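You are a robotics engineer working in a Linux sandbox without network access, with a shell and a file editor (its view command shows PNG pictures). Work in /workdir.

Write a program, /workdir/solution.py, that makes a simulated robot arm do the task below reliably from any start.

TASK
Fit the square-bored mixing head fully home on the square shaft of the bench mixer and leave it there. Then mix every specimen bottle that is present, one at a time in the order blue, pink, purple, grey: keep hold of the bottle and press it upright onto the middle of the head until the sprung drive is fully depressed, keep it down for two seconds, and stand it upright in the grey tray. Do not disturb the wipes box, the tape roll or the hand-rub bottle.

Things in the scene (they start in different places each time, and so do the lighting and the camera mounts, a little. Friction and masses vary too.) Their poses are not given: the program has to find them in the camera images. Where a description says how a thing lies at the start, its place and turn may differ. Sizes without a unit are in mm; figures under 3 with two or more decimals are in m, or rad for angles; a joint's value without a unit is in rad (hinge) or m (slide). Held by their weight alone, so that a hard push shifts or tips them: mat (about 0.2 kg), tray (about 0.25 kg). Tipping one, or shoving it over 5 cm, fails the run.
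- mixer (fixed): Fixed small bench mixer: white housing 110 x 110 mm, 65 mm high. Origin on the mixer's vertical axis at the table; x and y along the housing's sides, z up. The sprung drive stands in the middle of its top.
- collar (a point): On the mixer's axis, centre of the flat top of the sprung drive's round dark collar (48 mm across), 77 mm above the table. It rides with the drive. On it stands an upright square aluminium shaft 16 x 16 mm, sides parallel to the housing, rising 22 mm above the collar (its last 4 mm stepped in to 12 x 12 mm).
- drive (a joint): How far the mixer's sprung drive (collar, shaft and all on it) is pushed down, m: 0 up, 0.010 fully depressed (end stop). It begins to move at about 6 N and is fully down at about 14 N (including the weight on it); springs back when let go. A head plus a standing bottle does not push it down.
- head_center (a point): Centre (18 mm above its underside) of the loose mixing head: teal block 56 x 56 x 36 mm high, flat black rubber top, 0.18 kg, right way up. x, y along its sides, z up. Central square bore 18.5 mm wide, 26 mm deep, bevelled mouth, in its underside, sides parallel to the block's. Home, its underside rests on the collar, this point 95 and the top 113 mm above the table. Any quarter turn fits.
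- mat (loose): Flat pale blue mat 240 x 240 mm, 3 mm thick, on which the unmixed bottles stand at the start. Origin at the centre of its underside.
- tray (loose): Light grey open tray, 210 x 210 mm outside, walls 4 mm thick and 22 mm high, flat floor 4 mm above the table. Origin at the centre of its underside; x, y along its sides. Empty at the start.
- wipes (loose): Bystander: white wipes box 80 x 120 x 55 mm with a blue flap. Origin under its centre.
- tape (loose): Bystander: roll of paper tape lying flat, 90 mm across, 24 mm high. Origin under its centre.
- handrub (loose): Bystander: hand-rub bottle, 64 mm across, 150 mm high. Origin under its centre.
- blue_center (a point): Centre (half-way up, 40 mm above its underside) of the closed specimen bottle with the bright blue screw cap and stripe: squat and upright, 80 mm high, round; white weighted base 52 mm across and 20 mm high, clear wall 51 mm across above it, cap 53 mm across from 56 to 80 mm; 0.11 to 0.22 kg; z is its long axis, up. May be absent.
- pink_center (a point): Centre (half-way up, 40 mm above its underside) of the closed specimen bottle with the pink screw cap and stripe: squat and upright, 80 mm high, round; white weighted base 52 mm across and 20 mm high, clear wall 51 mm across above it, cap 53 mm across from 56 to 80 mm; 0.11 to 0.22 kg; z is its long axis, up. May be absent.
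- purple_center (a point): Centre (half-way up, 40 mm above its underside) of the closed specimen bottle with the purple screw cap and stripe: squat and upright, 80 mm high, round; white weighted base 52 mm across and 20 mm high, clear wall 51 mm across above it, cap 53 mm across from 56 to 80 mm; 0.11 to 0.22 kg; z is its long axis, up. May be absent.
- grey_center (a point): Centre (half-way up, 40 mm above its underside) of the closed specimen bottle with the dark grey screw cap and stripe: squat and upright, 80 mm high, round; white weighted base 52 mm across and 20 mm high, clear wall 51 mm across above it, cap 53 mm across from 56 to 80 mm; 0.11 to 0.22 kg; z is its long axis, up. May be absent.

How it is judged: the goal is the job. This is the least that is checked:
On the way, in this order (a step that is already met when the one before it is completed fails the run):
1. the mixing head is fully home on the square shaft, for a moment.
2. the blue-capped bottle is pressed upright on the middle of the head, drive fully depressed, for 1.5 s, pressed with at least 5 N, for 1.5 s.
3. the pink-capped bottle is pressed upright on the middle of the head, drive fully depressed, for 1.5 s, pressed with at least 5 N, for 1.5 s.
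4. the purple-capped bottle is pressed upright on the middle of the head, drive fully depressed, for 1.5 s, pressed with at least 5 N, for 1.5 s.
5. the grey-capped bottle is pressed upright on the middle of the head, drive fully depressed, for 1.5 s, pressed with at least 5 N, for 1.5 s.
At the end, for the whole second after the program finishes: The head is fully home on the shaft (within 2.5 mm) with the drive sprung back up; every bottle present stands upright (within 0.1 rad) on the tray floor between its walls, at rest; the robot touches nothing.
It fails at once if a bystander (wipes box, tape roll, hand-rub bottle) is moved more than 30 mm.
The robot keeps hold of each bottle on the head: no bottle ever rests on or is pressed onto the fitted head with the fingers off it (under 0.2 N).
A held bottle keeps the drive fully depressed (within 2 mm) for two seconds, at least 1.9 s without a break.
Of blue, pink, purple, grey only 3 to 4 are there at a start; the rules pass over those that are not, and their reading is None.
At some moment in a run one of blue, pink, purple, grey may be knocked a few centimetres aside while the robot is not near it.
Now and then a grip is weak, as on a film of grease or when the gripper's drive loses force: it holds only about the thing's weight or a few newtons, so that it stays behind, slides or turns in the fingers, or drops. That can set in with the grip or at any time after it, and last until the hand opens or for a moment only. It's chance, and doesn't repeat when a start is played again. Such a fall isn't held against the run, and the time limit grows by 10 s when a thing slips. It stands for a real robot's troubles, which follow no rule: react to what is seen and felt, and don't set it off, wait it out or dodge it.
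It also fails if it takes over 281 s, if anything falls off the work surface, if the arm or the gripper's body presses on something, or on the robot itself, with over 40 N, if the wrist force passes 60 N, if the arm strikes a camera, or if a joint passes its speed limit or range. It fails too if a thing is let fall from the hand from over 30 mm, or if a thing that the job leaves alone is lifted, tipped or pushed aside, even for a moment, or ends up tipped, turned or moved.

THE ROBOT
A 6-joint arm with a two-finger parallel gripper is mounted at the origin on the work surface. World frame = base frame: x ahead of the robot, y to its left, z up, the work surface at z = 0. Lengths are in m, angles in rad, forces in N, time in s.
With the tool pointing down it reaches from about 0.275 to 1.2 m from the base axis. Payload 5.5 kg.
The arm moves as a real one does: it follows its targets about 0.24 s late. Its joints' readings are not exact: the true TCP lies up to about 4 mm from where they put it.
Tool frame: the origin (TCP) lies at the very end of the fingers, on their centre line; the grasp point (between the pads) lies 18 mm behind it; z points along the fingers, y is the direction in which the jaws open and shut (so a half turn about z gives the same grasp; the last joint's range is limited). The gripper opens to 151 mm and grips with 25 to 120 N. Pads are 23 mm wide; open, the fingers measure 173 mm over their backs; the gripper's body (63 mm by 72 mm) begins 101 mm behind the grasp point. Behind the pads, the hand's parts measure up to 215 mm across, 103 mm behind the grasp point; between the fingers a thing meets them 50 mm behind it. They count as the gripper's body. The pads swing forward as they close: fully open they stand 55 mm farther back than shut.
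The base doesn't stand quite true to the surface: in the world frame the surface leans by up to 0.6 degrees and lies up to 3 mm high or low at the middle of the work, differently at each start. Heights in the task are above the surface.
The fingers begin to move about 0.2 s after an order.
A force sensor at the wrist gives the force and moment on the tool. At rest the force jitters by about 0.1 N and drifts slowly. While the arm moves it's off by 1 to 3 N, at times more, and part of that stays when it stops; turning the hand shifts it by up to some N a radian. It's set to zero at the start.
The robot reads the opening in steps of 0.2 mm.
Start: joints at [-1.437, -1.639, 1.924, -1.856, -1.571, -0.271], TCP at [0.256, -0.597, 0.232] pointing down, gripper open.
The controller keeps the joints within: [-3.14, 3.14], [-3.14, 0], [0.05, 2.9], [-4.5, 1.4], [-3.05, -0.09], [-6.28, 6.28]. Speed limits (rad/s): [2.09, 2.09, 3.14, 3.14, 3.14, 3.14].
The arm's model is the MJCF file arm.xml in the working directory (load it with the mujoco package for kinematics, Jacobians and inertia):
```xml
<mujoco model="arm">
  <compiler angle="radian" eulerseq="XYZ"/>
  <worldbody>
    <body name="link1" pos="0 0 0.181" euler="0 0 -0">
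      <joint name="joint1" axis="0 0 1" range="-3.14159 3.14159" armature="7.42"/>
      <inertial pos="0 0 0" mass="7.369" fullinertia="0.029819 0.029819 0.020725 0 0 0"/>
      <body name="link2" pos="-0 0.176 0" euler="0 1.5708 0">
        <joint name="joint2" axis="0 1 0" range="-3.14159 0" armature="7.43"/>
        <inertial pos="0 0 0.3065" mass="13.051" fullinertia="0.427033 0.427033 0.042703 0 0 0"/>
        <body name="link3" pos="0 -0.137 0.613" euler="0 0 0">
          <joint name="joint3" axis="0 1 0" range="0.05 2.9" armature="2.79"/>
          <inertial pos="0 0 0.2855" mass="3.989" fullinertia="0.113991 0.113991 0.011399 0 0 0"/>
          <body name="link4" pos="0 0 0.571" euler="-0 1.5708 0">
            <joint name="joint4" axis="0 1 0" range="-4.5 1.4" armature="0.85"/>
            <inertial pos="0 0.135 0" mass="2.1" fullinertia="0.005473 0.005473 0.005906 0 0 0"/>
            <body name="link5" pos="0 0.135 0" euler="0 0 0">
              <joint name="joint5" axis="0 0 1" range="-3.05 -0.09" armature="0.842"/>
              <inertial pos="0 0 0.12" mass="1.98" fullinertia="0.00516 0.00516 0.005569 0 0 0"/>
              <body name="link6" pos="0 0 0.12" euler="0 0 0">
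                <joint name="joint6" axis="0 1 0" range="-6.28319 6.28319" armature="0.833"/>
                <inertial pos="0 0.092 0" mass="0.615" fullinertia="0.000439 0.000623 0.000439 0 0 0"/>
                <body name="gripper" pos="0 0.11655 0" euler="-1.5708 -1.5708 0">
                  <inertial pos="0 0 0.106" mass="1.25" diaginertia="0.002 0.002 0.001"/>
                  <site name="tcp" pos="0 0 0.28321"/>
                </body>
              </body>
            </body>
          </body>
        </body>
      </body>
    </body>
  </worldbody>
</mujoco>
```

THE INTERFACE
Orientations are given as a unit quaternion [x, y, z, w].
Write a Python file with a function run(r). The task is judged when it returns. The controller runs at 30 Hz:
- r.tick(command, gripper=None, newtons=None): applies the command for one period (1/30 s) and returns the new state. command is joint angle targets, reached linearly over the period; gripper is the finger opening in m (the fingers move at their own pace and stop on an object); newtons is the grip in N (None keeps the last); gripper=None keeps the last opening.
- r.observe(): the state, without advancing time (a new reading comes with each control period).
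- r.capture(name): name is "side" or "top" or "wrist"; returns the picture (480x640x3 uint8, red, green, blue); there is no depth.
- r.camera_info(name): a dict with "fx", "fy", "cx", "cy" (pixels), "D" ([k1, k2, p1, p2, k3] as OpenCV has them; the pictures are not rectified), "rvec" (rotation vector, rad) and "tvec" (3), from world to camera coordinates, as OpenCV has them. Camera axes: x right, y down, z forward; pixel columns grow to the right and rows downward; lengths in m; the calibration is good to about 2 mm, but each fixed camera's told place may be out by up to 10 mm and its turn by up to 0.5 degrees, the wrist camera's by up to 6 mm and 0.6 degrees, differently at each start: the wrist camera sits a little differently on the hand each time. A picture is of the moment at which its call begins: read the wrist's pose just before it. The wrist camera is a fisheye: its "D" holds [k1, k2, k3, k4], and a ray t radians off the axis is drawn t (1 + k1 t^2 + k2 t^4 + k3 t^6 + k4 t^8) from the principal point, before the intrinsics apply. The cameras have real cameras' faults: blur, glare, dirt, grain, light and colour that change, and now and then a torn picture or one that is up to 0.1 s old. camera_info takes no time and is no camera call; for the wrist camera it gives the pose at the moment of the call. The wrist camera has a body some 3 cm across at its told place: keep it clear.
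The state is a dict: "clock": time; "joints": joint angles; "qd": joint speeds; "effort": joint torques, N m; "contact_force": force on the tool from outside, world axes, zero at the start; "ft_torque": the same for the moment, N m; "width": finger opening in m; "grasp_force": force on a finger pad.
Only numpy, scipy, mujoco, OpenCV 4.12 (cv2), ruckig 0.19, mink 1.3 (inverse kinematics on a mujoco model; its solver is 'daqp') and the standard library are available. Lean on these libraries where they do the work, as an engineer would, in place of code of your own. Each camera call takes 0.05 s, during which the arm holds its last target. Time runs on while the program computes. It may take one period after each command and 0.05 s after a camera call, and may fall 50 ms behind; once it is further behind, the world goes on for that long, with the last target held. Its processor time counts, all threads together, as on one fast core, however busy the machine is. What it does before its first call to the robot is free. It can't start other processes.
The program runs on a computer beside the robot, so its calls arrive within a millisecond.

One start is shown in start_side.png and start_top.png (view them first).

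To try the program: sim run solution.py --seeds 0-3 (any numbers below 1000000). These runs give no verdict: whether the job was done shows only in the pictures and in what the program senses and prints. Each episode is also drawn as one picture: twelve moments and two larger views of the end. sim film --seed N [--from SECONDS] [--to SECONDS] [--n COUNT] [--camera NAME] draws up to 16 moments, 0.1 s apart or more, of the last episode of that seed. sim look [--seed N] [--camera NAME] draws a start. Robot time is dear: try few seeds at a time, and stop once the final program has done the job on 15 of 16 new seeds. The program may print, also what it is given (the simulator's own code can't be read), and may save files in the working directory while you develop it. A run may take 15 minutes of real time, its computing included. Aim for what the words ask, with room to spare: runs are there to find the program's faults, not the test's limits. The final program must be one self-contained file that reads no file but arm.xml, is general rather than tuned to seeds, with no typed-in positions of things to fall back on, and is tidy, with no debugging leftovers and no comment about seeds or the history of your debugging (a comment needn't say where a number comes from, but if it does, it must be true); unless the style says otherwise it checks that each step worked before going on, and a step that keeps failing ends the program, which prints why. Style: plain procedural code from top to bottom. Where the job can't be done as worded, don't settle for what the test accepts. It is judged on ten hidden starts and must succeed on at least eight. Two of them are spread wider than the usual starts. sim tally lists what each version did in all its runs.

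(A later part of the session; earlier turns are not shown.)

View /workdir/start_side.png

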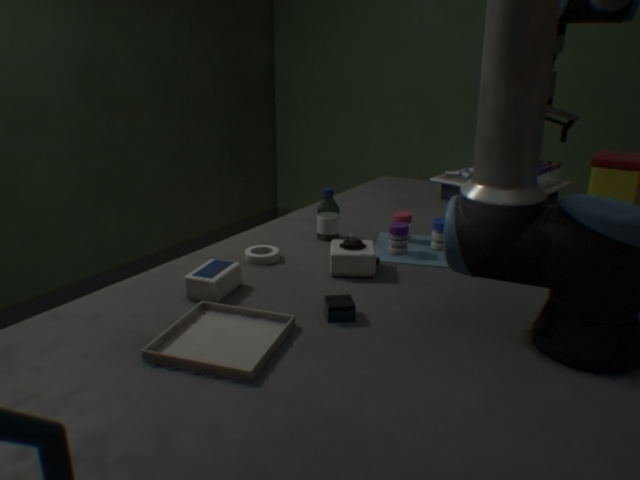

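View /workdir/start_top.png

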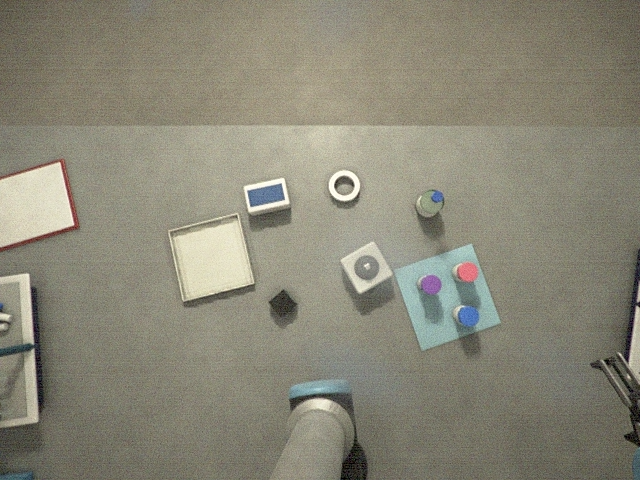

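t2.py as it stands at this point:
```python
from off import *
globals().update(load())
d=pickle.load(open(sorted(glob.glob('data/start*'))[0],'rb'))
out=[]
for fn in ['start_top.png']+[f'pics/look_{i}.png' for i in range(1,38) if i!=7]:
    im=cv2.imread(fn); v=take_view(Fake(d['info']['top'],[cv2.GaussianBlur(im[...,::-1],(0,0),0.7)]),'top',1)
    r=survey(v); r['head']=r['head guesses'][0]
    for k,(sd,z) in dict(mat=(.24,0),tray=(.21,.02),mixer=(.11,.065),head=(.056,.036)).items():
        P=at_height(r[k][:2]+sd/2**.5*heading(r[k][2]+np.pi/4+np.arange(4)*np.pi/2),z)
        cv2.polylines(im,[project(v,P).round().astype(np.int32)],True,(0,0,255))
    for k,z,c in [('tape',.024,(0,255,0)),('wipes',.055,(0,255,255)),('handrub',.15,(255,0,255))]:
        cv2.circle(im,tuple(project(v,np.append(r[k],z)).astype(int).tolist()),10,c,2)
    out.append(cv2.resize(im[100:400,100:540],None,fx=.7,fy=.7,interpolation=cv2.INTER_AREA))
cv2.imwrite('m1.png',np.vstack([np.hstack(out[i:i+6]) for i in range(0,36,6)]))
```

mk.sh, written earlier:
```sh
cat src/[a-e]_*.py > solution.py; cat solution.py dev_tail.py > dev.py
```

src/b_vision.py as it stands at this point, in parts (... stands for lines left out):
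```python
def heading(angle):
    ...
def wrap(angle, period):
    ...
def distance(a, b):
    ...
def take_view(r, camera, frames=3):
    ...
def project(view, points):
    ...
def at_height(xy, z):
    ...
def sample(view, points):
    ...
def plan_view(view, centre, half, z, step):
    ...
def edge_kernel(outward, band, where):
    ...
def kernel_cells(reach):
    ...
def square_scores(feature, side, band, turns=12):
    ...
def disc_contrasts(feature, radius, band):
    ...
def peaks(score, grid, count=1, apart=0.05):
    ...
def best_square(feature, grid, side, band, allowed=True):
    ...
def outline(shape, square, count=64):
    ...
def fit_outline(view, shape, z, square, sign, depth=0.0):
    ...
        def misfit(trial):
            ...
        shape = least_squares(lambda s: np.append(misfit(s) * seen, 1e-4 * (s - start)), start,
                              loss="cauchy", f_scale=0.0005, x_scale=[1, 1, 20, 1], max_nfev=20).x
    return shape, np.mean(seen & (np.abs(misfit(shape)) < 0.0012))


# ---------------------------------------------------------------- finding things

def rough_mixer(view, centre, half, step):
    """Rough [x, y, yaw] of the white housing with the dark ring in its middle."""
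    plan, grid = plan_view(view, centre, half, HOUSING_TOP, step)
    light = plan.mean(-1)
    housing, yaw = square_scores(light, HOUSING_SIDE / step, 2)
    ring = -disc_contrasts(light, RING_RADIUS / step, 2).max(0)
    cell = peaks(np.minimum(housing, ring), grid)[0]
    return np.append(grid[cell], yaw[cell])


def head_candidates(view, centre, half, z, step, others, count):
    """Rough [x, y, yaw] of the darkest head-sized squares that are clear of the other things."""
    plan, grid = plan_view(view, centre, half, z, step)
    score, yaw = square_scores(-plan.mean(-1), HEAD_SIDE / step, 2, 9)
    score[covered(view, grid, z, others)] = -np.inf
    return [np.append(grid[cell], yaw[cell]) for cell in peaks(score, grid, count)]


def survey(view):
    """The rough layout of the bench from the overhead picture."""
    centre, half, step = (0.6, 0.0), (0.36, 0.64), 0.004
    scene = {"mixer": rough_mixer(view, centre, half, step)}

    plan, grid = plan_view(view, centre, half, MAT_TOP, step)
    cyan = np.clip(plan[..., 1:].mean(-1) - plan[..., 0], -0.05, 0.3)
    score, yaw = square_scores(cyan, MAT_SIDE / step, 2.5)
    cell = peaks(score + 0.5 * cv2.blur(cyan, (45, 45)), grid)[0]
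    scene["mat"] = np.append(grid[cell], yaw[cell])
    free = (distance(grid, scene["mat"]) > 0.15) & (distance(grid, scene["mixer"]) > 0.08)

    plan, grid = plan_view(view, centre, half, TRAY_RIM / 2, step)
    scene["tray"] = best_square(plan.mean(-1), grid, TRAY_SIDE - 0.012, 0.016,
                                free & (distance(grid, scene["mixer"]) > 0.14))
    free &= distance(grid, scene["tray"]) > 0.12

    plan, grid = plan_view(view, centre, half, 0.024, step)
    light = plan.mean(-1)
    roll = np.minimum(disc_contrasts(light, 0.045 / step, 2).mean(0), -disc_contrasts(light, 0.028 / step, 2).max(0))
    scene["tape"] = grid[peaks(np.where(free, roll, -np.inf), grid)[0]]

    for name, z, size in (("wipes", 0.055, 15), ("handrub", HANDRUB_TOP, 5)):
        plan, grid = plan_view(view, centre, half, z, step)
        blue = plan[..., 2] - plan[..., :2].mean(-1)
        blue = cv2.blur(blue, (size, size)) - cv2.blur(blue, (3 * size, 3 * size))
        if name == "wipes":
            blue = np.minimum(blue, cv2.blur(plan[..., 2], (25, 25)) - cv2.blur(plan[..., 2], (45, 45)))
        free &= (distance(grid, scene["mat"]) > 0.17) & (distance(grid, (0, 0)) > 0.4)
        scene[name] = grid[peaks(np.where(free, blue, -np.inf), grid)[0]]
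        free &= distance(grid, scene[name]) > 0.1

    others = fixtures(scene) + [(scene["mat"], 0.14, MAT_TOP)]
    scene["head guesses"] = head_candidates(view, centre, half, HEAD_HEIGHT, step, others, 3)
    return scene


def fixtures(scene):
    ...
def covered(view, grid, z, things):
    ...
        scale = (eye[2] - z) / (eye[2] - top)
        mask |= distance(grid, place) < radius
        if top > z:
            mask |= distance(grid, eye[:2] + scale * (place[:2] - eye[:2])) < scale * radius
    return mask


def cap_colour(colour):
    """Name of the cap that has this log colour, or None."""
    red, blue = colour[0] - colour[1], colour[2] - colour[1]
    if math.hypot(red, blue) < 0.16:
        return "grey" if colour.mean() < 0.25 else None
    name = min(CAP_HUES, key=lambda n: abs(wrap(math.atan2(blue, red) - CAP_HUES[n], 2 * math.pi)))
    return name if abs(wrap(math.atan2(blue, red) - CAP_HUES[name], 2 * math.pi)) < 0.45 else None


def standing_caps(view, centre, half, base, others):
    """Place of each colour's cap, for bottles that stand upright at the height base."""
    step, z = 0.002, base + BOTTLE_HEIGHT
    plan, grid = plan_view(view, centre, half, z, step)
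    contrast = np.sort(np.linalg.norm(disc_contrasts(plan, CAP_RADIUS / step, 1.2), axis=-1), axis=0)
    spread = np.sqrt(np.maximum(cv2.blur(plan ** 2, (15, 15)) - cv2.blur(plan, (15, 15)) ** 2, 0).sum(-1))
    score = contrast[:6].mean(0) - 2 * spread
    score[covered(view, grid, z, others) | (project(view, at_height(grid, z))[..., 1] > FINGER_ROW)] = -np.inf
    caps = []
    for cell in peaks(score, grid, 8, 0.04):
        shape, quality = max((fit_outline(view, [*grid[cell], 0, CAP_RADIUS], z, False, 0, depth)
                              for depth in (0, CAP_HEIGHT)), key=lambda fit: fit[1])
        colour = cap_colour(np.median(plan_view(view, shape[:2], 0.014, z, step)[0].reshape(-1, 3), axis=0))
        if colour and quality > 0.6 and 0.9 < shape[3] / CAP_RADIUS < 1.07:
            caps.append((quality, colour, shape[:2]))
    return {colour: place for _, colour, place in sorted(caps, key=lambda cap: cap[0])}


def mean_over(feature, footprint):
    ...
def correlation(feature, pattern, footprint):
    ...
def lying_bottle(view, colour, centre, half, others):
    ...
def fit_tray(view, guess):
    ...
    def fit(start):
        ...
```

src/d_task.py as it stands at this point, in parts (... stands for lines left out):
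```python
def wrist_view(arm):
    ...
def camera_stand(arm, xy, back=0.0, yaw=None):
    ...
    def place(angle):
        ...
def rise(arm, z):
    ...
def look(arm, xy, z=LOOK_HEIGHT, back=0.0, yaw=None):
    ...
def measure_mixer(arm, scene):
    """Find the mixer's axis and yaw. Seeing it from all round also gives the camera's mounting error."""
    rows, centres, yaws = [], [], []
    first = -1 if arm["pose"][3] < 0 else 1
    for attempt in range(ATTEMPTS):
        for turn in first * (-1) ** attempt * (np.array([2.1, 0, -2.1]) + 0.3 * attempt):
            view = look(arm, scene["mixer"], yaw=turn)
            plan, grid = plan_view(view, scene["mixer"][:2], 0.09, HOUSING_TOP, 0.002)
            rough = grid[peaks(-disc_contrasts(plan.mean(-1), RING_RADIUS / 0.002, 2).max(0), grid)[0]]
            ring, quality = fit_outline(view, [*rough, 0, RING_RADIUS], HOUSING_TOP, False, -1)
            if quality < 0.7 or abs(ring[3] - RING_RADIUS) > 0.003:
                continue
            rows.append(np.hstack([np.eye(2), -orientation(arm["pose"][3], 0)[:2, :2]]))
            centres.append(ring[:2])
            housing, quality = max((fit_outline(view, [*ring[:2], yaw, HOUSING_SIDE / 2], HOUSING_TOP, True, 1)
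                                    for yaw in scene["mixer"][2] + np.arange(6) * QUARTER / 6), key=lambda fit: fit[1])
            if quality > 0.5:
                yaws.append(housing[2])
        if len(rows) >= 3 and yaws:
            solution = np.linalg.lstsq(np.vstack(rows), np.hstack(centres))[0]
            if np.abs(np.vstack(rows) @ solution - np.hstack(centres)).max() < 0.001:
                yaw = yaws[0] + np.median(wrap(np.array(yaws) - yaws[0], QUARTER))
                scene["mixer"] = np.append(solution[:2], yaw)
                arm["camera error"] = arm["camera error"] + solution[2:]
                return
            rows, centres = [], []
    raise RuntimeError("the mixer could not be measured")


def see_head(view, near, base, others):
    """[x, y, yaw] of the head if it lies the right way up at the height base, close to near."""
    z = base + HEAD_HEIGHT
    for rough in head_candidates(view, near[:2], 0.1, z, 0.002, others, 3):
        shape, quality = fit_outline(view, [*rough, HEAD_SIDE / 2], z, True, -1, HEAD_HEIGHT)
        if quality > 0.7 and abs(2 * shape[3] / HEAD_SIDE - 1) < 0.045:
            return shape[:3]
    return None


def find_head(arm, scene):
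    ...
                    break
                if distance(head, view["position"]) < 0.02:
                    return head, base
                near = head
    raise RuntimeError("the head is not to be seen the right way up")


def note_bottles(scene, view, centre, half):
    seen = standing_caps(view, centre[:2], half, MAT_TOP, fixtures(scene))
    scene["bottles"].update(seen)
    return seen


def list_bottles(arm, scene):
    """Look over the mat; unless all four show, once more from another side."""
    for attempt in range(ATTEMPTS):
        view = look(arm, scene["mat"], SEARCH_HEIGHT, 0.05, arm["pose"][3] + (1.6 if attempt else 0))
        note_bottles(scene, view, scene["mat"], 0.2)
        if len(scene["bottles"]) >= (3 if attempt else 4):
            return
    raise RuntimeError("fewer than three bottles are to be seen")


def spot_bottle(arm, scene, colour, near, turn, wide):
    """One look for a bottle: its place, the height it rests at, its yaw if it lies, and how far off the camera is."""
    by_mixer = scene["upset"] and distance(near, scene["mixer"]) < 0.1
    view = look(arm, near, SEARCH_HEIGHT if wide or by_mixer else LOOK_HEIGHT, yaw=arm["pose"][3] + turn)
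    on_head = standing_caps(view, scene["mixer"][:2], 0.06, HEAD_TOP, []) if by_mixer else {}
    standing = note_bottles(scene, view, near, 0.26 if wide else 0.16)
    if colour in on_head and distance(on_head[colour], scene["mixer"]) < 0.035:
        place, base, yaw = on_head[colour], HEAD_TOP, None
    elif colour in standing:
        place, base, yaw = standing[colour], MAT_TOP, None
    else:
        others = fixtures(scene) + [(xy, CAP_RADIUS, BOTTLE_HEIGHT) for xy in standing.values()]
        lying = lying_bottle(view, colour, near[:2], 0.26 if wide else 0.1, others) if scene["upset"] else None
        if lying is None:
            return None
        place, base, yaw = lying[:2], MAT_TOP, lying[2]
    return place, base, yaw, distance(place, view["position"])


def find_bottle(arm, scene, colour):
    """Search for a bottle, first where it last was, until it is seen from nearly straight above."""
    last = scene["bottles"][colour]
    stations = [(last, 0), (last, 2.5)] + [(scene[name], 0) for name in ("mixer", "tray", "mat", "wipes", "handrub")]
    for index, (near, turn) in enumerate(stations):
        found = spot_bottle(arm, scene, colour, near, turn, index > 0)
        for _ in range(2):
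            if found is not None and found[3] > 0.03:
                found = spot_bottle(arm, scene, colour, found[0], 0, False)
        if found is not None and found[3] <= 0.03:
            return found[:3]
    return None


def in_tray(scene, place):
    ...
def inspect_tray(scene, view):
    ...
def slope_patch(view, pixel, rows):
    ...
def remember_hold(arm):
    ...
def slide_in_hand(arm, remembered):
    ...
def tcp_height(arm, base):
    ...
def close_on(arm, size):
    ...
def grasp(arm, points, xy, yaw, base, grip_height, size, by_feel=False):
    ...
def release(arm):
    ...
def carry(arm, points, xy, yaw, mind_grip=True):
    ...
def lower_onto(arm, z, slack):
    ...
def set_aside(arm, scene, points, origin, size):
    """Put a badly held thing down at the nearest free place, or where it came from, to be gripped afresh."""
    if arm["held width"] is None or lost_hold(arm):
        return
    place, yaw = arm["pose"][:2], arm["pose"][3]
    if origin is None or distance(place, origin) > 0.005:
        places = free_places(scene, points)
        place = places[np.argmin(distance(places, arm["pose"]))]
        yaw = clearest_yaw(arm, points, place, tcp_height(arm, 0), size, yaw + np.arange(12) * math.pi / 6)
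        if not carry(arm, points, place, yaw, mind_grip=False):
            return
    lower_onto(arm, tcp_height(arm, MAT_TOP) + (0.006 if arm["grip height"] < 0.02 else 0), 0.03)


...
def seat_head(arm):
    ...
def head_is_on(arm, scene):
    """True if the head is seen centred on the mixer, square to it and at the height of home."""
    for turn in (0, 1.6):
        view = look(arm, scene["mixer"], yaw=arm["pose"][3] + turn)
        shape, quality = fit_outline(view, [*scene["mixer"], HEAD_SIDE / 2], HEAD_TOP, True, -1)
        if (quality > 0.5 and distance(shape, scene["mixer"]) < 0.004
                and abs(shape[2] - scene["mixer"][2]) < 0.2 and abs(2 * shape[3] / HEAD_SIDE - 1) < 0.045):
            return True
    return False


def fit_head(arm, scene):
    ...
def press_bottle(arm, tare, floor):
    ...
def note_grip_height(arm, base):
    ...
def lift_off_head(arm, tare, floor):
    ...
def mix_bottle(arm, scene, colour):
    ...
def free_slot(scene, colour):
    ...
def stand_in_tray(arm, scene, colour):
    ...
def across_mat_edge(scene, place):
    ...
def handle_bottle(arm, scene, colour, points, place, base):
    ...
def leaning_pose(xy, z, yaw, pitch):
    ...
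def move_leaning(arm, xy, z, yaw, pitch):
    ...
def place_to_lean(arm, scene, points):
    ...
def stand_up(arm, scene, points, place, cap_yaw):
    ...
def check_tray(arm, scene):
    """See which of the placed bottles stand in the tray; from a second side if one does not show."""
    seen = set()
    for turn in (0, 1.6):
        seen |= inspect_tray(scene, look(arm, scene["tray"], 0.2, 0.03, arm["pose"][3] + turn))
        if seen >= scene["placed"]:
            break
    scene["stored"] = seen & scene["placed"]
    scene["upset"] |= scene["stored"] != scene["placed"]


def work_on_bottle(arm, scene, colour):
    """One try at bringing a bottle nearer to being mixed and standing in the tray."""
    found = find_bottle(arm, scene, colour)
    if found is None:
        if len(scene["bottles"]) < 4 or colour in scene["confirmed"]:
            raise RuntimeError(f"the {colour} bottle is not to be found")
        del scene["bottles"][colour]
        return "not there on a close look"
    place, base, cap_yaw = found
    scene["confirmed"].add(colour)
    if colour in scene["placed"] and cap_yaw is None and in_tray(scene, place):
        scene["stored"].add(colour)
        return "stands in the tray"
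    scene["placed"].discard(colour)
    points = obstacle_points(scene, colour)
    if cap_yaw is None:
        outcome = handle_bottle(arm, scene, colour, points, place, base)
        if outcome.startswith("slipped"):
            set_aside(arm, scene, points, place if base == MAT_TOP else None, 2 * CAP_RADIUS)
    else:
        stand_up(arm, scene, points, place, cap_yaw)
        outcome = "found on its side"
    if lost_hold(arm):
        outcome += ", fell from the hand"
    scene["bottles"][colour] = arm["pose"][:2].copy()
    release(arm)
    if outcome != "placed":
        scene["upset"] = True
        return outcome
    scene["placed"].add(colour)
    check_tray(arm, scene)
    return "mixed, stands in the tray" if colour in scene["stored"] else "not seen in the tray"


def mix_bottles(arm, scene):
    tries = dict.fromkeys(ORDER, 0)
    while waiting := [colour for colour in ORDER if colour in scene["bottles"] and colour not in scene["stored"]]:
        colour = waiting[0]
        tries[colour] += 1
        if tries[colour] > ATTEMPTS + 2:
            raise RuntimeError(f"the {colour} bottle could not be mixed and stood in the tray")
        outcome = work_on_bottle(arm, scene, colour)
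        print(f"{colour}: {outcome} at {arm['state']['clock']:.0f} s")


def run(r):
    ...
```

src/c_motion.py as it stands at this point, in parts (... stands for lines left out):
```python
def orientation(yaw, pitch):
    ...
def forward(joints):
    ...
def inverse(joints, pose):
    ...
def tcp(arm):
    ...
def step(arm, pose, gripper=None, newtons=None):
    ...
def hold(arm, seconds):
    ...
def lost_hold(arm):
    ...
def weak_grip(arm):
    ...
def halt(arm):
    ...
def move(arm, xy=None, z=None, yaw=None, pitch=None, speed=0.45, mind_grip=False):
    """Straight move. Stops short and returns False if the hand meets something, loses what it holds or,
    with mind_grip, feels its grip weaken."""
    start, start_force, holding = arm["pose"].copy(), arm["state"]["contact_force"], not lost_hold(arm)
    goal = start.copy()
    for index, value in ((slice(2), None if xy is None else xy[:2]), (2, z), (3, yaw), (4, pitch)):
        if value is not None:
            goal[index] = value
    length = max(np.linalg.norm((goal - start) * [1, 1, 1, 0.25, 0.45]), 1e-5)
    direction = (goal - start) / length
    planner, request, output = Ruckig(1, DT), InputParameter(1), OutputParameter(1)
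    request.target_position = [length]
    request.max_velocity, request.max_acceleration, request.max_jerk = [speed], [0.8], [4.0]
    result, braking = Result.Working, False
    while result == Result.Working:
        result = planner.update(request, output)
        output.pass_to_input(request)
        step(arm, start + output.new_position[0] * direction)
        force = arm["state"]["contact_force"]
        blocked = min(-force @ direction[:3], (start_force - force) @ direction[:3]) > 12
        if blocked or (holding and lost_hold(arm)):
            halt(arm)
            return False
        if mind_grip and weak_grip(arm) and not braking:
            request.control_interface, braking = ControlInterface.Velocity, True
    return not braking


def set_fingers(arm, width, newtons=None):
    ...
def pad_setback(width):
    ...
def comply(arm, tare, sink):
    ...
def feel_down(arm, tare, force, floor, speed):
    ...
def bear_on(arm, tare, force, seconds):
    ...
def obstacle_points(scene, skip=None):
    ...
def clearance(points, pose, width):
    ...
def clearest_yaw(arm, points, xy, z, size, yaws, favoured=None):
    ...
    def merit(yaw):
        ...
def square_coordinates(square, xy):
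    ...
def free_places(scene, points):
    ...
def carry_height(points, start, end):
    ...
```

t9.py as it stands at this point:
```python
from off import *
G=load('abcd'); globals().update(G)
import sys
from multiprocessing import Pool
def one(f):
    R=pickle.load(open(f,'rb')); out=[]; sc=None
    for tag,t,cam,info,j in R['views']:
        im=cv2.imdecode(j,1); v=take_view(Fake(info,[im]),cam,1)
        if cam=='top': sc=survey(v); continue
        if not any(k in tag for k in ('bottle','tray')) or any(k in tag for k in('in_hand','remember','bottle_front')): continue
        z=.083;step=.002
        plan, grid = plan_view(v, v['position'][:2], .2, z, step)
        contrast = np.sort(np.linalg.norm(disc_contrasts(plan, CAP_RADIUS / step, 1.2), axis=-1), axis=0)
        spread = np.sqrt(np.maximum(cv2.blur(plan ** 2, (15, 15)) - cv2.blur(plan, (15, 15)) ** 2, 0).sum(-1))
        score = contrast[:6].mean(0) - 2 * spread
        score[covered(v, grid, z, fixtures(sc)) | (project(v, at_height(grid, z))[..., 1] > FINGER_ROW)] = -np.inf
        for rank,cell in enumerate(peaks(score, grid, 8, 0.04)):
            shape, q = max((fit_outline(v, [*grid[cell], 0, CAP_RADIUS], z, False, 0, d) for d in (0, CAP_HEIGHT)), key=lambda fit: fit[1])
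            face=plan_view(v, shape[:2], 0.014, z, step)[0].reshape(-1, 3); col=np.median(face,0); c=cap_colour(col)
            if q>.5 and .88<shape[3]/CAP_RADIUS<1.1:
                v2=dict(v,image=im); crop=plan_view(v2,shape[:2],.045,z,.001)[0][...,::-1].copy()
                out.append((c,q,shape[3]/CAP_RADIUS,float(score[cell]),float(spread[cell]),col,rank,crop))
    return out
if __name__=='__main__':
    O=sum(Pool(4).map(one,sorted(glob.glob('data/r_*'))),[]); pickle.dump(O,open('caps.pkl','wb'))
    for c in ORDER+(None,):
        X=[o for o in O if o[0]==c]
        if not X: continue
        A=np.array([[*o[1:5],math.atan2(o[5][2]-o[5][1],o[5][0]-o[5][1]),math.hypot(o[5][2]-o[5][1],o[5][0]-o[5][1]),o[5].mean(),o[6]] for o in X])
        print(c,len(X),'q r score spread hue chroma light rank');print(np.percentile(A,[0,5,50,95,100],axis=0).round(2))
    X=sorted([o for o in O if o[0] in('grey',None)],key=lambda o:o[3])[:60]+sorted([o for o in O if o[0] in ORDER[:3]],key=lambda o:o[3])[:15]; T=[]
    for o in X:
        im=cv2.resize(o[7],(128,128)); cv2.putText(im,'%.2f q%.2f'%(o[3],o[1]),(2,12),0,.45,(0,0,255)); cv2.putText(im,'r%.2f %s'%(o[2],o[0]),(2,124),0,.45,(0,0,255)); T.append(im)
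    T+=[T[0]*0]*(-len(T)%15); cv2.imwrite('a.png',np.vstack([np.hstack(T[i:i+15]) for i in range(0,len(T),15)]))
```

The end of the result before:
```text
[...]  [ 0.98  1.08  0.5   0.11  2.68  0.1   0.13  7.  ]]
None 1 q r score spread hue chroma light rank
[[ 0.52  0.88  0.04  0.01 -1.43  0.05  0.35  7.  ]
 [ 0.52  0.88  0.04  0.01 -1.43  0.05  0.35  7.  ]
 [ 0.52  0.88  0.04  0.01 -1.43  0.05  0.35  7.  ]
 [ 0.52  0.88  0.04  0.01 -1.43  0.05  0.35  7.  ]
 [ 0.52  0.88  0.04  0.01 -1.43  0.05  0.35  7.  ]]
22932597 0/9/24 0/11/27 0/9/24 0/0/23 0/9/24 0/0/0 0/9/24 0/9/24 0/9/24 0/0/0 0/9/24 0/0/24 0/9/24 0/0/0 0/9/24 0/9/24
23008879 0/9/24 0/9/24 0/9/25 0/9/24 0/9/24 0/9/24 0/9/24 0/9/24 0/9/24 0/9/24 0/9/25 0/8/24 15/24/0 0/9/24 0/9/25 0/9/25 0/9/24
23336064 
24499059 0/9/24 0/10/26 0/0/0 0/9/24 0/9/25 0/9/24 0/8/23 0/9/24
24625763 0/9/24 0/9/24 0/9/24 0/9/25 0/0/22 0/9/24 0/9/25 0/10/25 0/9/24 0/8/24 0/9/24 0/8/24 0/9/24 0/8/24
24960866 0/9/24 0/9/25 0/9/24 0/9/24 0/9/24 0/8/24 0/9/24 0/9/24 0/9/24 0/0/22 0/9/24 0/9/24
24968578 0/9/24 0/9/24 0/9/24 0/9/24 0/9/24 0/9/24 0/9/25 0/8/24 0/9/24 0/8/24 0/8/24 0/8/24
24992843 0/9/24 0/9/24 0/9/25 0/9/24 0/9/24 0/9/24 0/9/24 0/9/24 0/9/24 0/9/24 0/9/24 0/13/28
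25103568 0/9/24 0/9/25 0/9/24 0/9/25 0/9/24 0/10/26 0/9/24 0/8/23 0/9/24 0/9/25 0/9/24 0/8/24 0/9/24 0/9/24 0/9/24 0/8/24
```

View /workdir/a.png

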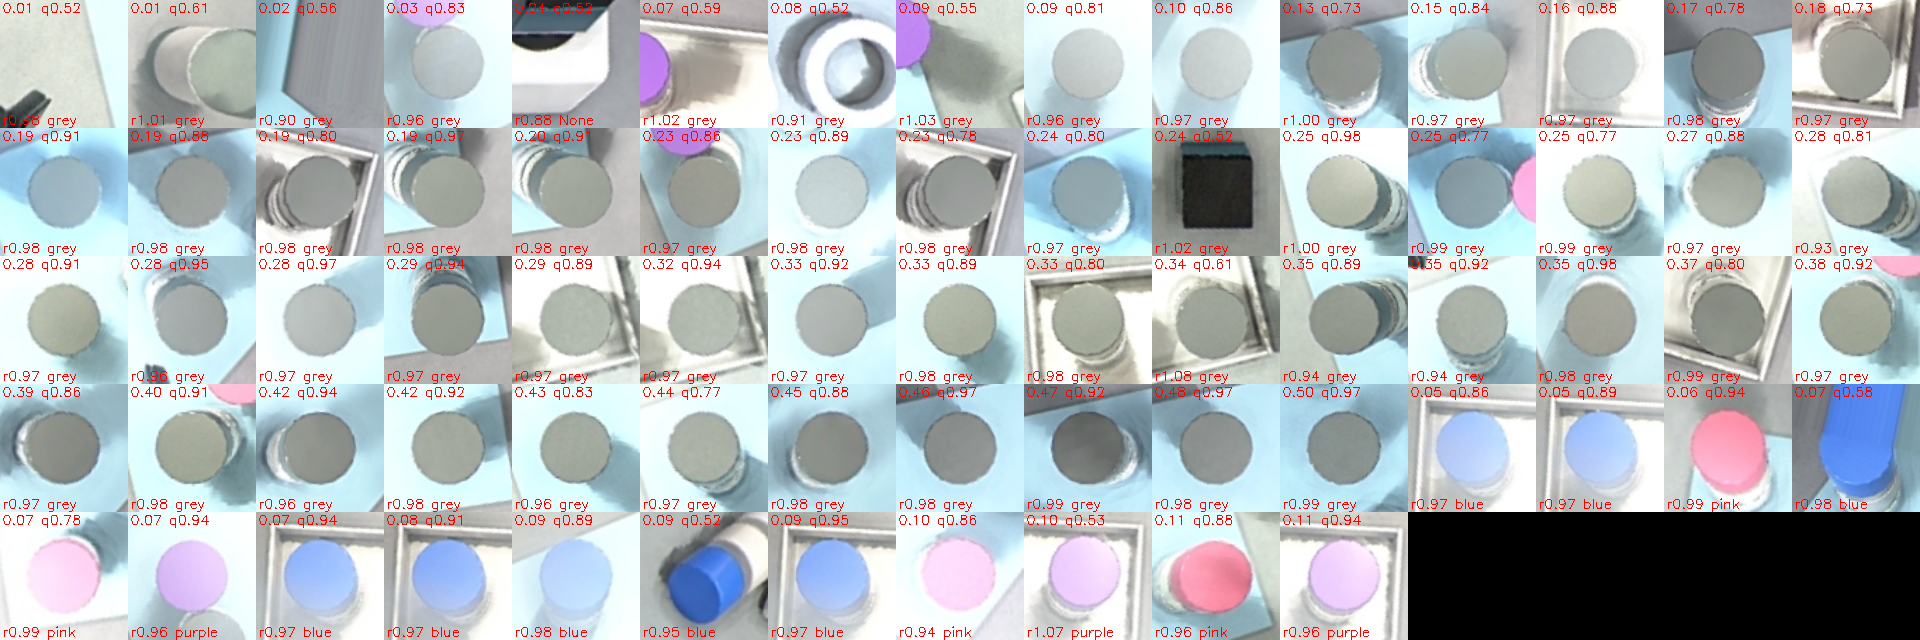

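```bash
cd /workdir; python - <<'E'
s=open('src/b_vision.py').read()
a=s.index('def cap_colour'); b=s.index('def standing_caps')
s=s[:a]+'''def cap_colour(face):
    """Name of the cap that shows these log colours, judged where glare is least; None if in doubt."""
    face = face.reshape(-1, 3)
    colour = np.median(face[face.sum(1) <= np.median(face.sum(1))], axis=0)
    red, blue = colour[0] - colour[1], colour[2] - colour[1]
    if math.hypot(red, blue) < 0.15:
        return "grey" if math.hypot(red, blue) < 0.13 and colour.mean() < 0.18 else None
    for name, hue in CAP_HUES.items():
        if abs(math.atan2(blue, red) - hue) < (0.55 if name == "blue" else 0.25):
            return name
    return None


'''+s[b:]
s=s.replace('''def standing_caps(view, centre, half, base, others):
    """Place of each colour's cap, for bottles that stand upright at the height base."""''','''def standing_caps(view, centre, half, base, others, known):
    """Place of each colour's cap, for bottles that stand upright at the height base.

    A cap of doubtful colour counts as the bottle that is known to stand there.
    """''')
a=s.index("        colour = cap_colour(np.median"); b=s.index("            caps.append((quality")
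s=s[:a]+'''        colour = (cap_colour(plan_view(view, shape[:2], 0.015, z, step)[0])
                  or next((name for name, place in known.items() if distance(place, shape) < 0.015), None))
        if colour and quality > 0.67 and 0.9 < shape[3] / CAP_RADIUS < 1.07:
'''+s[b:]
s=s.replace("centre, half, step = (0.6, 0.0), (0.36, 0.64), 0.004","centre, half, step = (0.59, 0.0), (0.39, 0.7), 0.004")
s=s.replace('''    free = (distance(grid, scene["mat"]) > 0.15) & (distance(grid, scene["mixer"]) > 0.08)
''','''    free = (distance(grid, scene["mat"]) > 0.15) & (distance(grid, scene["mixer"]) > 0.08) & (abs(grid[..., 1]) < 0.58)
''')
s=s.replace("head_candidates(view, centre, half, HEAD_HEIGHT, step, others, 3)","head_candidates(view, centre, (0.33, 0.56), HEAD_HEIGHT, step, others, 3)")
s=s.replace('''    scene = {"mixer": rough_mixer(view, centre, half, step)}
''','''    plan, grid = plan_view(view, centre, half, HOUSING_TOP, step)
    housing, yaw = square_scores(plan.mean(-1), HOUSING_SIDE / step, 2)
    cell = peaks(np.minimum(housing, ring_scores(plan, step)), grid)[0]
    scene = {"mixer": np.append(grid[cell], yaw[cell])}
''')
a=s.index('def rough_mixer'); b=s.index('def head_candidates')
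s=s[:a]+'''def ring_scores(plan, step):
    """For each cell, how well the dark ring on the mixer's white top is centred there."""
    return -disc_contrasts(plan.mean(-1), RING_RADIUS / step, 2).max(0)


'''+s[b:]
open('src/b_vision.py','w').write(s)

s=open('src/d_task.py').read()
s=s.replace('grid[peaks(-disc_contrasts(plan.mean(-1), RING_RADIUS / 0.002, 2).max(0), grid)[0]]','grid[peaks(ring_scores(plan, 0.002), grid)[0]]')
s=s.replace('view = look(arm, scene["mixer"], yaw=turn)','view = look(arm, scene["mixer"], back=0.015 * attempt, yaw=turn)')
a=s.index('def see_head'); b=s.index('def note_bottles')
s=s[:a]+'''def see_head(scene, view, near):
    """[x, y, yaw] of the head and the height it rests at, if it shows the right way up close to near."""
    on_mixer = distance(near, scene["mixer"]) < 0.03
    for base in (COLLAR_TOP, SHAFT_TOP) if on_mixer else (0,):
        z = base + HEAD_HEIGHT
        for rough in head_candidates(view, near[:2], 0.11, z, 0.002, [] if on_mixer else fixtures(scene), 3):
            shape, quality = fit_outline(view, [*rough, HEAD_SIDE / 2], z, True, -1, HEAD_HEIGHT)
            if quality > 0.7 and abs(2 * shape[3] / HEAD_SIDE - 1) < 0.045:
                return shape[:3], base
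    return None, 0


def find_head(arm, scene):
    """Look at each likely place from straight above, then a little askew in case of glare."""
    for back in (0, 0.05):
        for near in scene["head guesses"]:
            for _ in range(2):
                view = look(arm, near, back=back)
                near, base = see_head(scene, view, near)
                if near is None:
                    break
                if distance(near, view["position"]) < back + 0.025:
                    note_bottles(scene, view, near, 0.15)
                    return near, base
    raise RuntimeError("the head is not to be seen the right way up")


'''+s[b:]
s=s.replace("standing_caps(view, centre[:2], half, MAT_TOP, fixtures(scene))",'standing_caps(view, centre[:2], half, MAT_TOP, fixtures(scene), scene["bottles"])')
s=s.replace('0.06, HEAD_TOP, []) if','0.06, HEAD_TOP, [], {}) if')
s=s.replace('''        view = look(arm, scene["mat"], SEARCH_HEIGHT, 0.05, arm["pose"][3] + (1.6 if attempt else 0))
''','''        back, turn = (0.1, 1.6) if attempt else (0.05, 0)
        view = look(arm, scene["mat"], SEARCH_HEIGHT, back, arm["pose"][3] + turn)
''')
s=s.replace('''        for _ in range(2):
            if found is not None and found[3] > 0.03:
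                found = spot_bottle(arm, scene, colour, found[0], 0, False)
        if found is not None and found[3] <= 0.03:
            return found[:3]
''','''        if found is not None and found[3] > 0.03:
            good_enough = found[2] is None and found[3] < 0.12
            found = spot_bottle(arm, scene, colour, found[0], 0, False) or (found if good_enough else None)
        if found is not None:
            return found[:3]
''')
s=s.replace('''    """Search for a bottle, first where it last was, until it is seen from nearly straight above."""''','''    """Search for a bottle, first where it last was, and confirm it from straight above."""''')
s=s.replace('''    for turn in (0, 1.6):
        view = look(arm, scene["mixer"], yaw=arm["pose"][3] + turn)
        shape, quality = fit_outline(view, [*scene["mixer"], HEAD_SIDE / 2], HEAD_TOP, True, -1)
''','''    for back, turn in ((0, 0), (0.04, 1.6)):
        view = look(arm, scene["mixer"], back=back, yaw=arm["pose"][3] + turn)
        shape, quality = fit_outline(view, [*scene["mixer"], HEAD_SIDE / 2], HEAD_TOP, True, -1)
''')
s=s.replace(''' + (0.006 if arm["grip height"] < 0.02 else 0), 0.03)''',', 0.03)')
s=s.replace('''    scene["confirmed"].add(colour)
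''','''    scene["confirmed"].add(colour)
    if waiting(scene)[0] != colour:
        return "waits for a bottle that has only now shown"
''')
s=s.replace('''def work_on_bottle(''','''def waiting(scene):
    return [colour for colour in ORDER if colour in scene["bottles"] and colour not in scene["stored"]]


def work_on_bottle(''')
s=s.replace('''    while waiting := [colour for colour in ORDER if colour in scene["bottles"] and colour not in scene["stored"]]:
        colour = waiting[0]
''','''    while waiting(scene):
        colour = waiting(scene)[0]
''').replace("ATTEMPTS + 2:","2 * ATTEMPTS:")
open('src/d_task.py','w').write(s)
s=open('src/c_motion.py').read()
s=s.replace("@ direction[:3]) > 12","@ direction[:3]) > 15")
open('src/c_motion.py','w').write(s)
s=open('t9.py').read()
s=s.replace("face=plan_view(v, shape[:2], 0.014, z, step)[0].reshape(-1, 3); col=np.median(face,0); c=cap_colour(col)","face=plan_view(v, shape[:2], 0.015, z, step)[0].reshape(-1, 3); col=np.median(face[face.sum(1)<=np.median(face.sum(1))],0); c=cap_colour(face)").replace("q>.5 and","q>.67 and")
open('t9.py','w').write(s)
E
python t9.py; python t2.py; sh mk.sh; sim run dev.py --seeds 104-109
```

View /workdir/m1.png

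```text
blue 67 q r score spread hue chroma light rank
[[ 0.67  0.95  0.05  0.01  2.09  0.23 -0.35  0.  ]
 [ 0.72  0.96  0.08  0.02  2.13  0.3  -0.31  0.  ]
 [ 0.86  0.98  0.35  0.05  2.33  0.44 -0.12  0.  ]
 [ 1.    1.01  0.65  0.1   2.69  0.72  0.06  2.  ]
 [ 1.    1.02  0.68  0.13  2.77  0.73  0.18  4.  ]]
pink 65 q r score spread hue chroma light rank
[[ 0.67  0.94  0.06  0.01  0.23  0.19 -0.16  0.  ]
 [ 0.73  0.96  0.11  0.01  0.29  0.27 -0.05  0.  ]
 [ 0.88  0.97  0.23  0.02  0.43  0.38  0.04  2.  ]
 [ 0.98  1.    0.29  0.04  0.55  0.51  0.2   3.  ]
 [ 1.    1.03  0.34  0.1   0.65  0.6   0.23  4.  ]]
purple 58 q r score spread hue chroma light rank
[[ 0.75  0.95  0.07  0.01  0.89  0.25 -0.2   0.  ]
 [ 0.78  0.95  0.14  0.01  0.94  0.37 -0.18  0.  ]
 [ 0.88  0.97  0.3   0.02  1.    0.64 -0.06  1.  ]
 [ 0.97  0.99  0.43  0.04  1.05  0.73  0.13  3.  ]
 [ 1.    1.01  0.51  0.12  1.1   0.73  0.23  3.  ]]
grey 47 q r score spread hue chroma light rank
[[ 0.73  0.93  0.03  0.01 -2.69  0.02 -0.44  0.  ]
 [ 0.77  0.94  0.11  0.02 -2.39  0.02 -0.34  0.  ]
 [ 0.89  0.97  0.28  0.03 -1.89  0.05 -0.21  1.  ]
 [ 0.97  0.99  0.47  0.06  2.61  0.09  0.06  3.  ]
 [ 0.98  1.    0.5   0.1   2.83  0.1   0.12  3.  ]]
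seed 104: ran (200.41 s, 7.11 s of it while the program computed)
  peaks (forces smoothed over 0.04 s; joint_speed as a share of its limit): {'wrist_N': 20.94, 'joint_speed': 0.64}
  printed:
    head: home at 31 s
    blue: mixed, stands in the tray at 65 s
    pink: slipped on the way to the mixer at 86 s
    pink: mixed, stands in the tray at 115 s
    purple: slipped on the way to the mixer at 136 s
    purple: mixed, stands in the tray at 165 s
    grey: mixed, stands in the tray at 198 s
    done: blue, pink, purple, grey
    data/r_25708297.pkl
    L L L L L H2.3 L L L s0.0 s0.0 P21.6 s0.0 s0.0 L L s0.0 s11.6 L s0.0 s0.0 P7.1 s0.0 s0.0 L L s0.0 s29.1 L s0.0 s0.0 P7.0 s0.0 s0.0 L L s0.0 s0.0 P12.0 s0.0 s0.0 L
seed 105: ran (159.57 s, 6.48 s of it while the program computed)
  peaks (forces smoothed over 0.04 s; joint_speed as a share of its limit): {'wrist_N': 27.38, 'joint_speed': 0.73}
  printed:
    head: home at 34 s
    blue: slipped on the way to the mixer at 54 s
    blue: slipped on lifting at 64 s
    blue: mixed, stands in the tray at 92 s
    pink: mixed, stands in the tray at 126 s
    grey: mixed, stands in the tray at 157 s
    done: blue, pink, grey
    data/r_25647037.pkl
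    L L L L L L H2.0 L L s0.0 s6.3 L L s0.0 s0.0 P7.2 s0.0 s0.0 L L L s0.0 s0.0 P10.3 s0.0 s0.0 L L s0.0 s0.0 P10.3 s0.0 s0.0 L
    weak 41.9-42.1 force 12.3
    weak 58.7-62.4 force 4.6
seed 106: ran (156.45 s, 6.98 s of it while the program computed)
  peaks (forces smoothed over 0.04 s; joint_speed as a share of its limit): {'wrist_N': 21.44, 'joint_speed': 0.58}
  printed:
    head: home at 29 s
    blue: mixed, stands in the tray at 60 s
    pink: mixed, stands in the tray at 92 s
    purple: mixed, stands in the tray at 124 s
    grey: mixed, stands in the tray at 154 s
    done: blue, pink, purple, grey
    data/r_25600240.pkl
    L L L L L H0.6 L L s0.0 s0.0 P7.0 s0.0 s0.0 L L L s0.0 s0.0 P6.7 s0.0 s0.0 L L s0.0 s0.0 P7.7 s0.0 s0.0 L L s0.0 s0.0 P7.0 s0.0 s0.0 L
seed 107: ran (172.7 s, 7.28 s of it while the program computed)
  peaks (forces smoothed over 0.04 s; joint_speed as a share of its limit): {'wrist_N': 20.76, 'joint_speed': 0.67}
  printed:
    head: home at 31 s
    blue: mixed, stands in the tray at 62 s
    pink: slipped on lifting at 76 s
    pink: mixed, stands in the tray at 106 s
    purple: mixed, stands in the tray at 138 s
    grey: mixed, stands in the tray at 170 s
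    done: blue, pink, purple, grey
    data/r_25652356.pkl
    L L L L L H2.3 L L s0.0 s0.0 P9.6 s0.0 s0.0 L L L s11.2 L s0.0 s0.0 P9.7 s0.0 s0.0 L L s0.0 s0.0 P9.6 s0.0 s0.0 L L s0.0 s0.0 P9.7 s0.0 s0.0 L
seed 108: ran (132.49 s, 6.14 s of it while the program computed)
  peaks (forces smoothed over 0.04 s; joint_speed as a share of its limit): {'wrist_N': 21.69, 'joint_speed': 0.66}
  printed:
    head: home at 34 s
    blue: mixed, stands in the tray at 65 s
    pink: mixed, stands in the tray at 98 s
    purple: mixed, stands in the tray at 130 s
    done: blue, pink, purple
    data/r_25839001.pkl
    L L L L L L H2.8 L L s0.0 s0.0 P10.4 s0.0 s0.0 L L L s0.0 s0.0 P9.0 s0.0 s0.0 L L s0.0 s0.0 P10.6 s0.0 s0.0 L
seed 109: ran (164.12 s, 6.47 s of it while the program computed)
  peaks (forces smoothed over 0.04 s; joint_speed as a share of its limit): {'wrist_N': 21.64, 'joint_speed': 0.58}
  printed:
    head: home at 30 s
    blue: mixed, stands in the tray at 63 s
    pink: mixed, stands in the tray at 96 s
    purple: mixed, stands in the tray at 130 s
    grey: mixed, stands in the tray at 161 s
    done: blue, pink, purple, grey
    data/r_25975728.pkl
    L L L L L H3.3 L L s0.0 s0.0 P13.6 s0.0 s0.0 L L s0.0 s0.0 P15.8 s0.0 s0.0 L L s0.0 s0.0 P14.9 s0.0 s0.0 L L s0.0 s0.0 P13.9 s0.0 s0.0 L
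seed 104 drawn, picture: /workdir/pics/film_23_104.png
seed 105 drawn, picture: /workdir/pics/film_23_105.png
seed 106 drawn, picture: /workdir/pics/film_23_106.png
seed 107 drawn, picture: /workdir/pics/film_23_107.png
seed 108 drawn, picture: /workdir/pics/film_23_108.png
seed 109 drawn, picture: /workdir/pics/film_23_109.png
6 run
```

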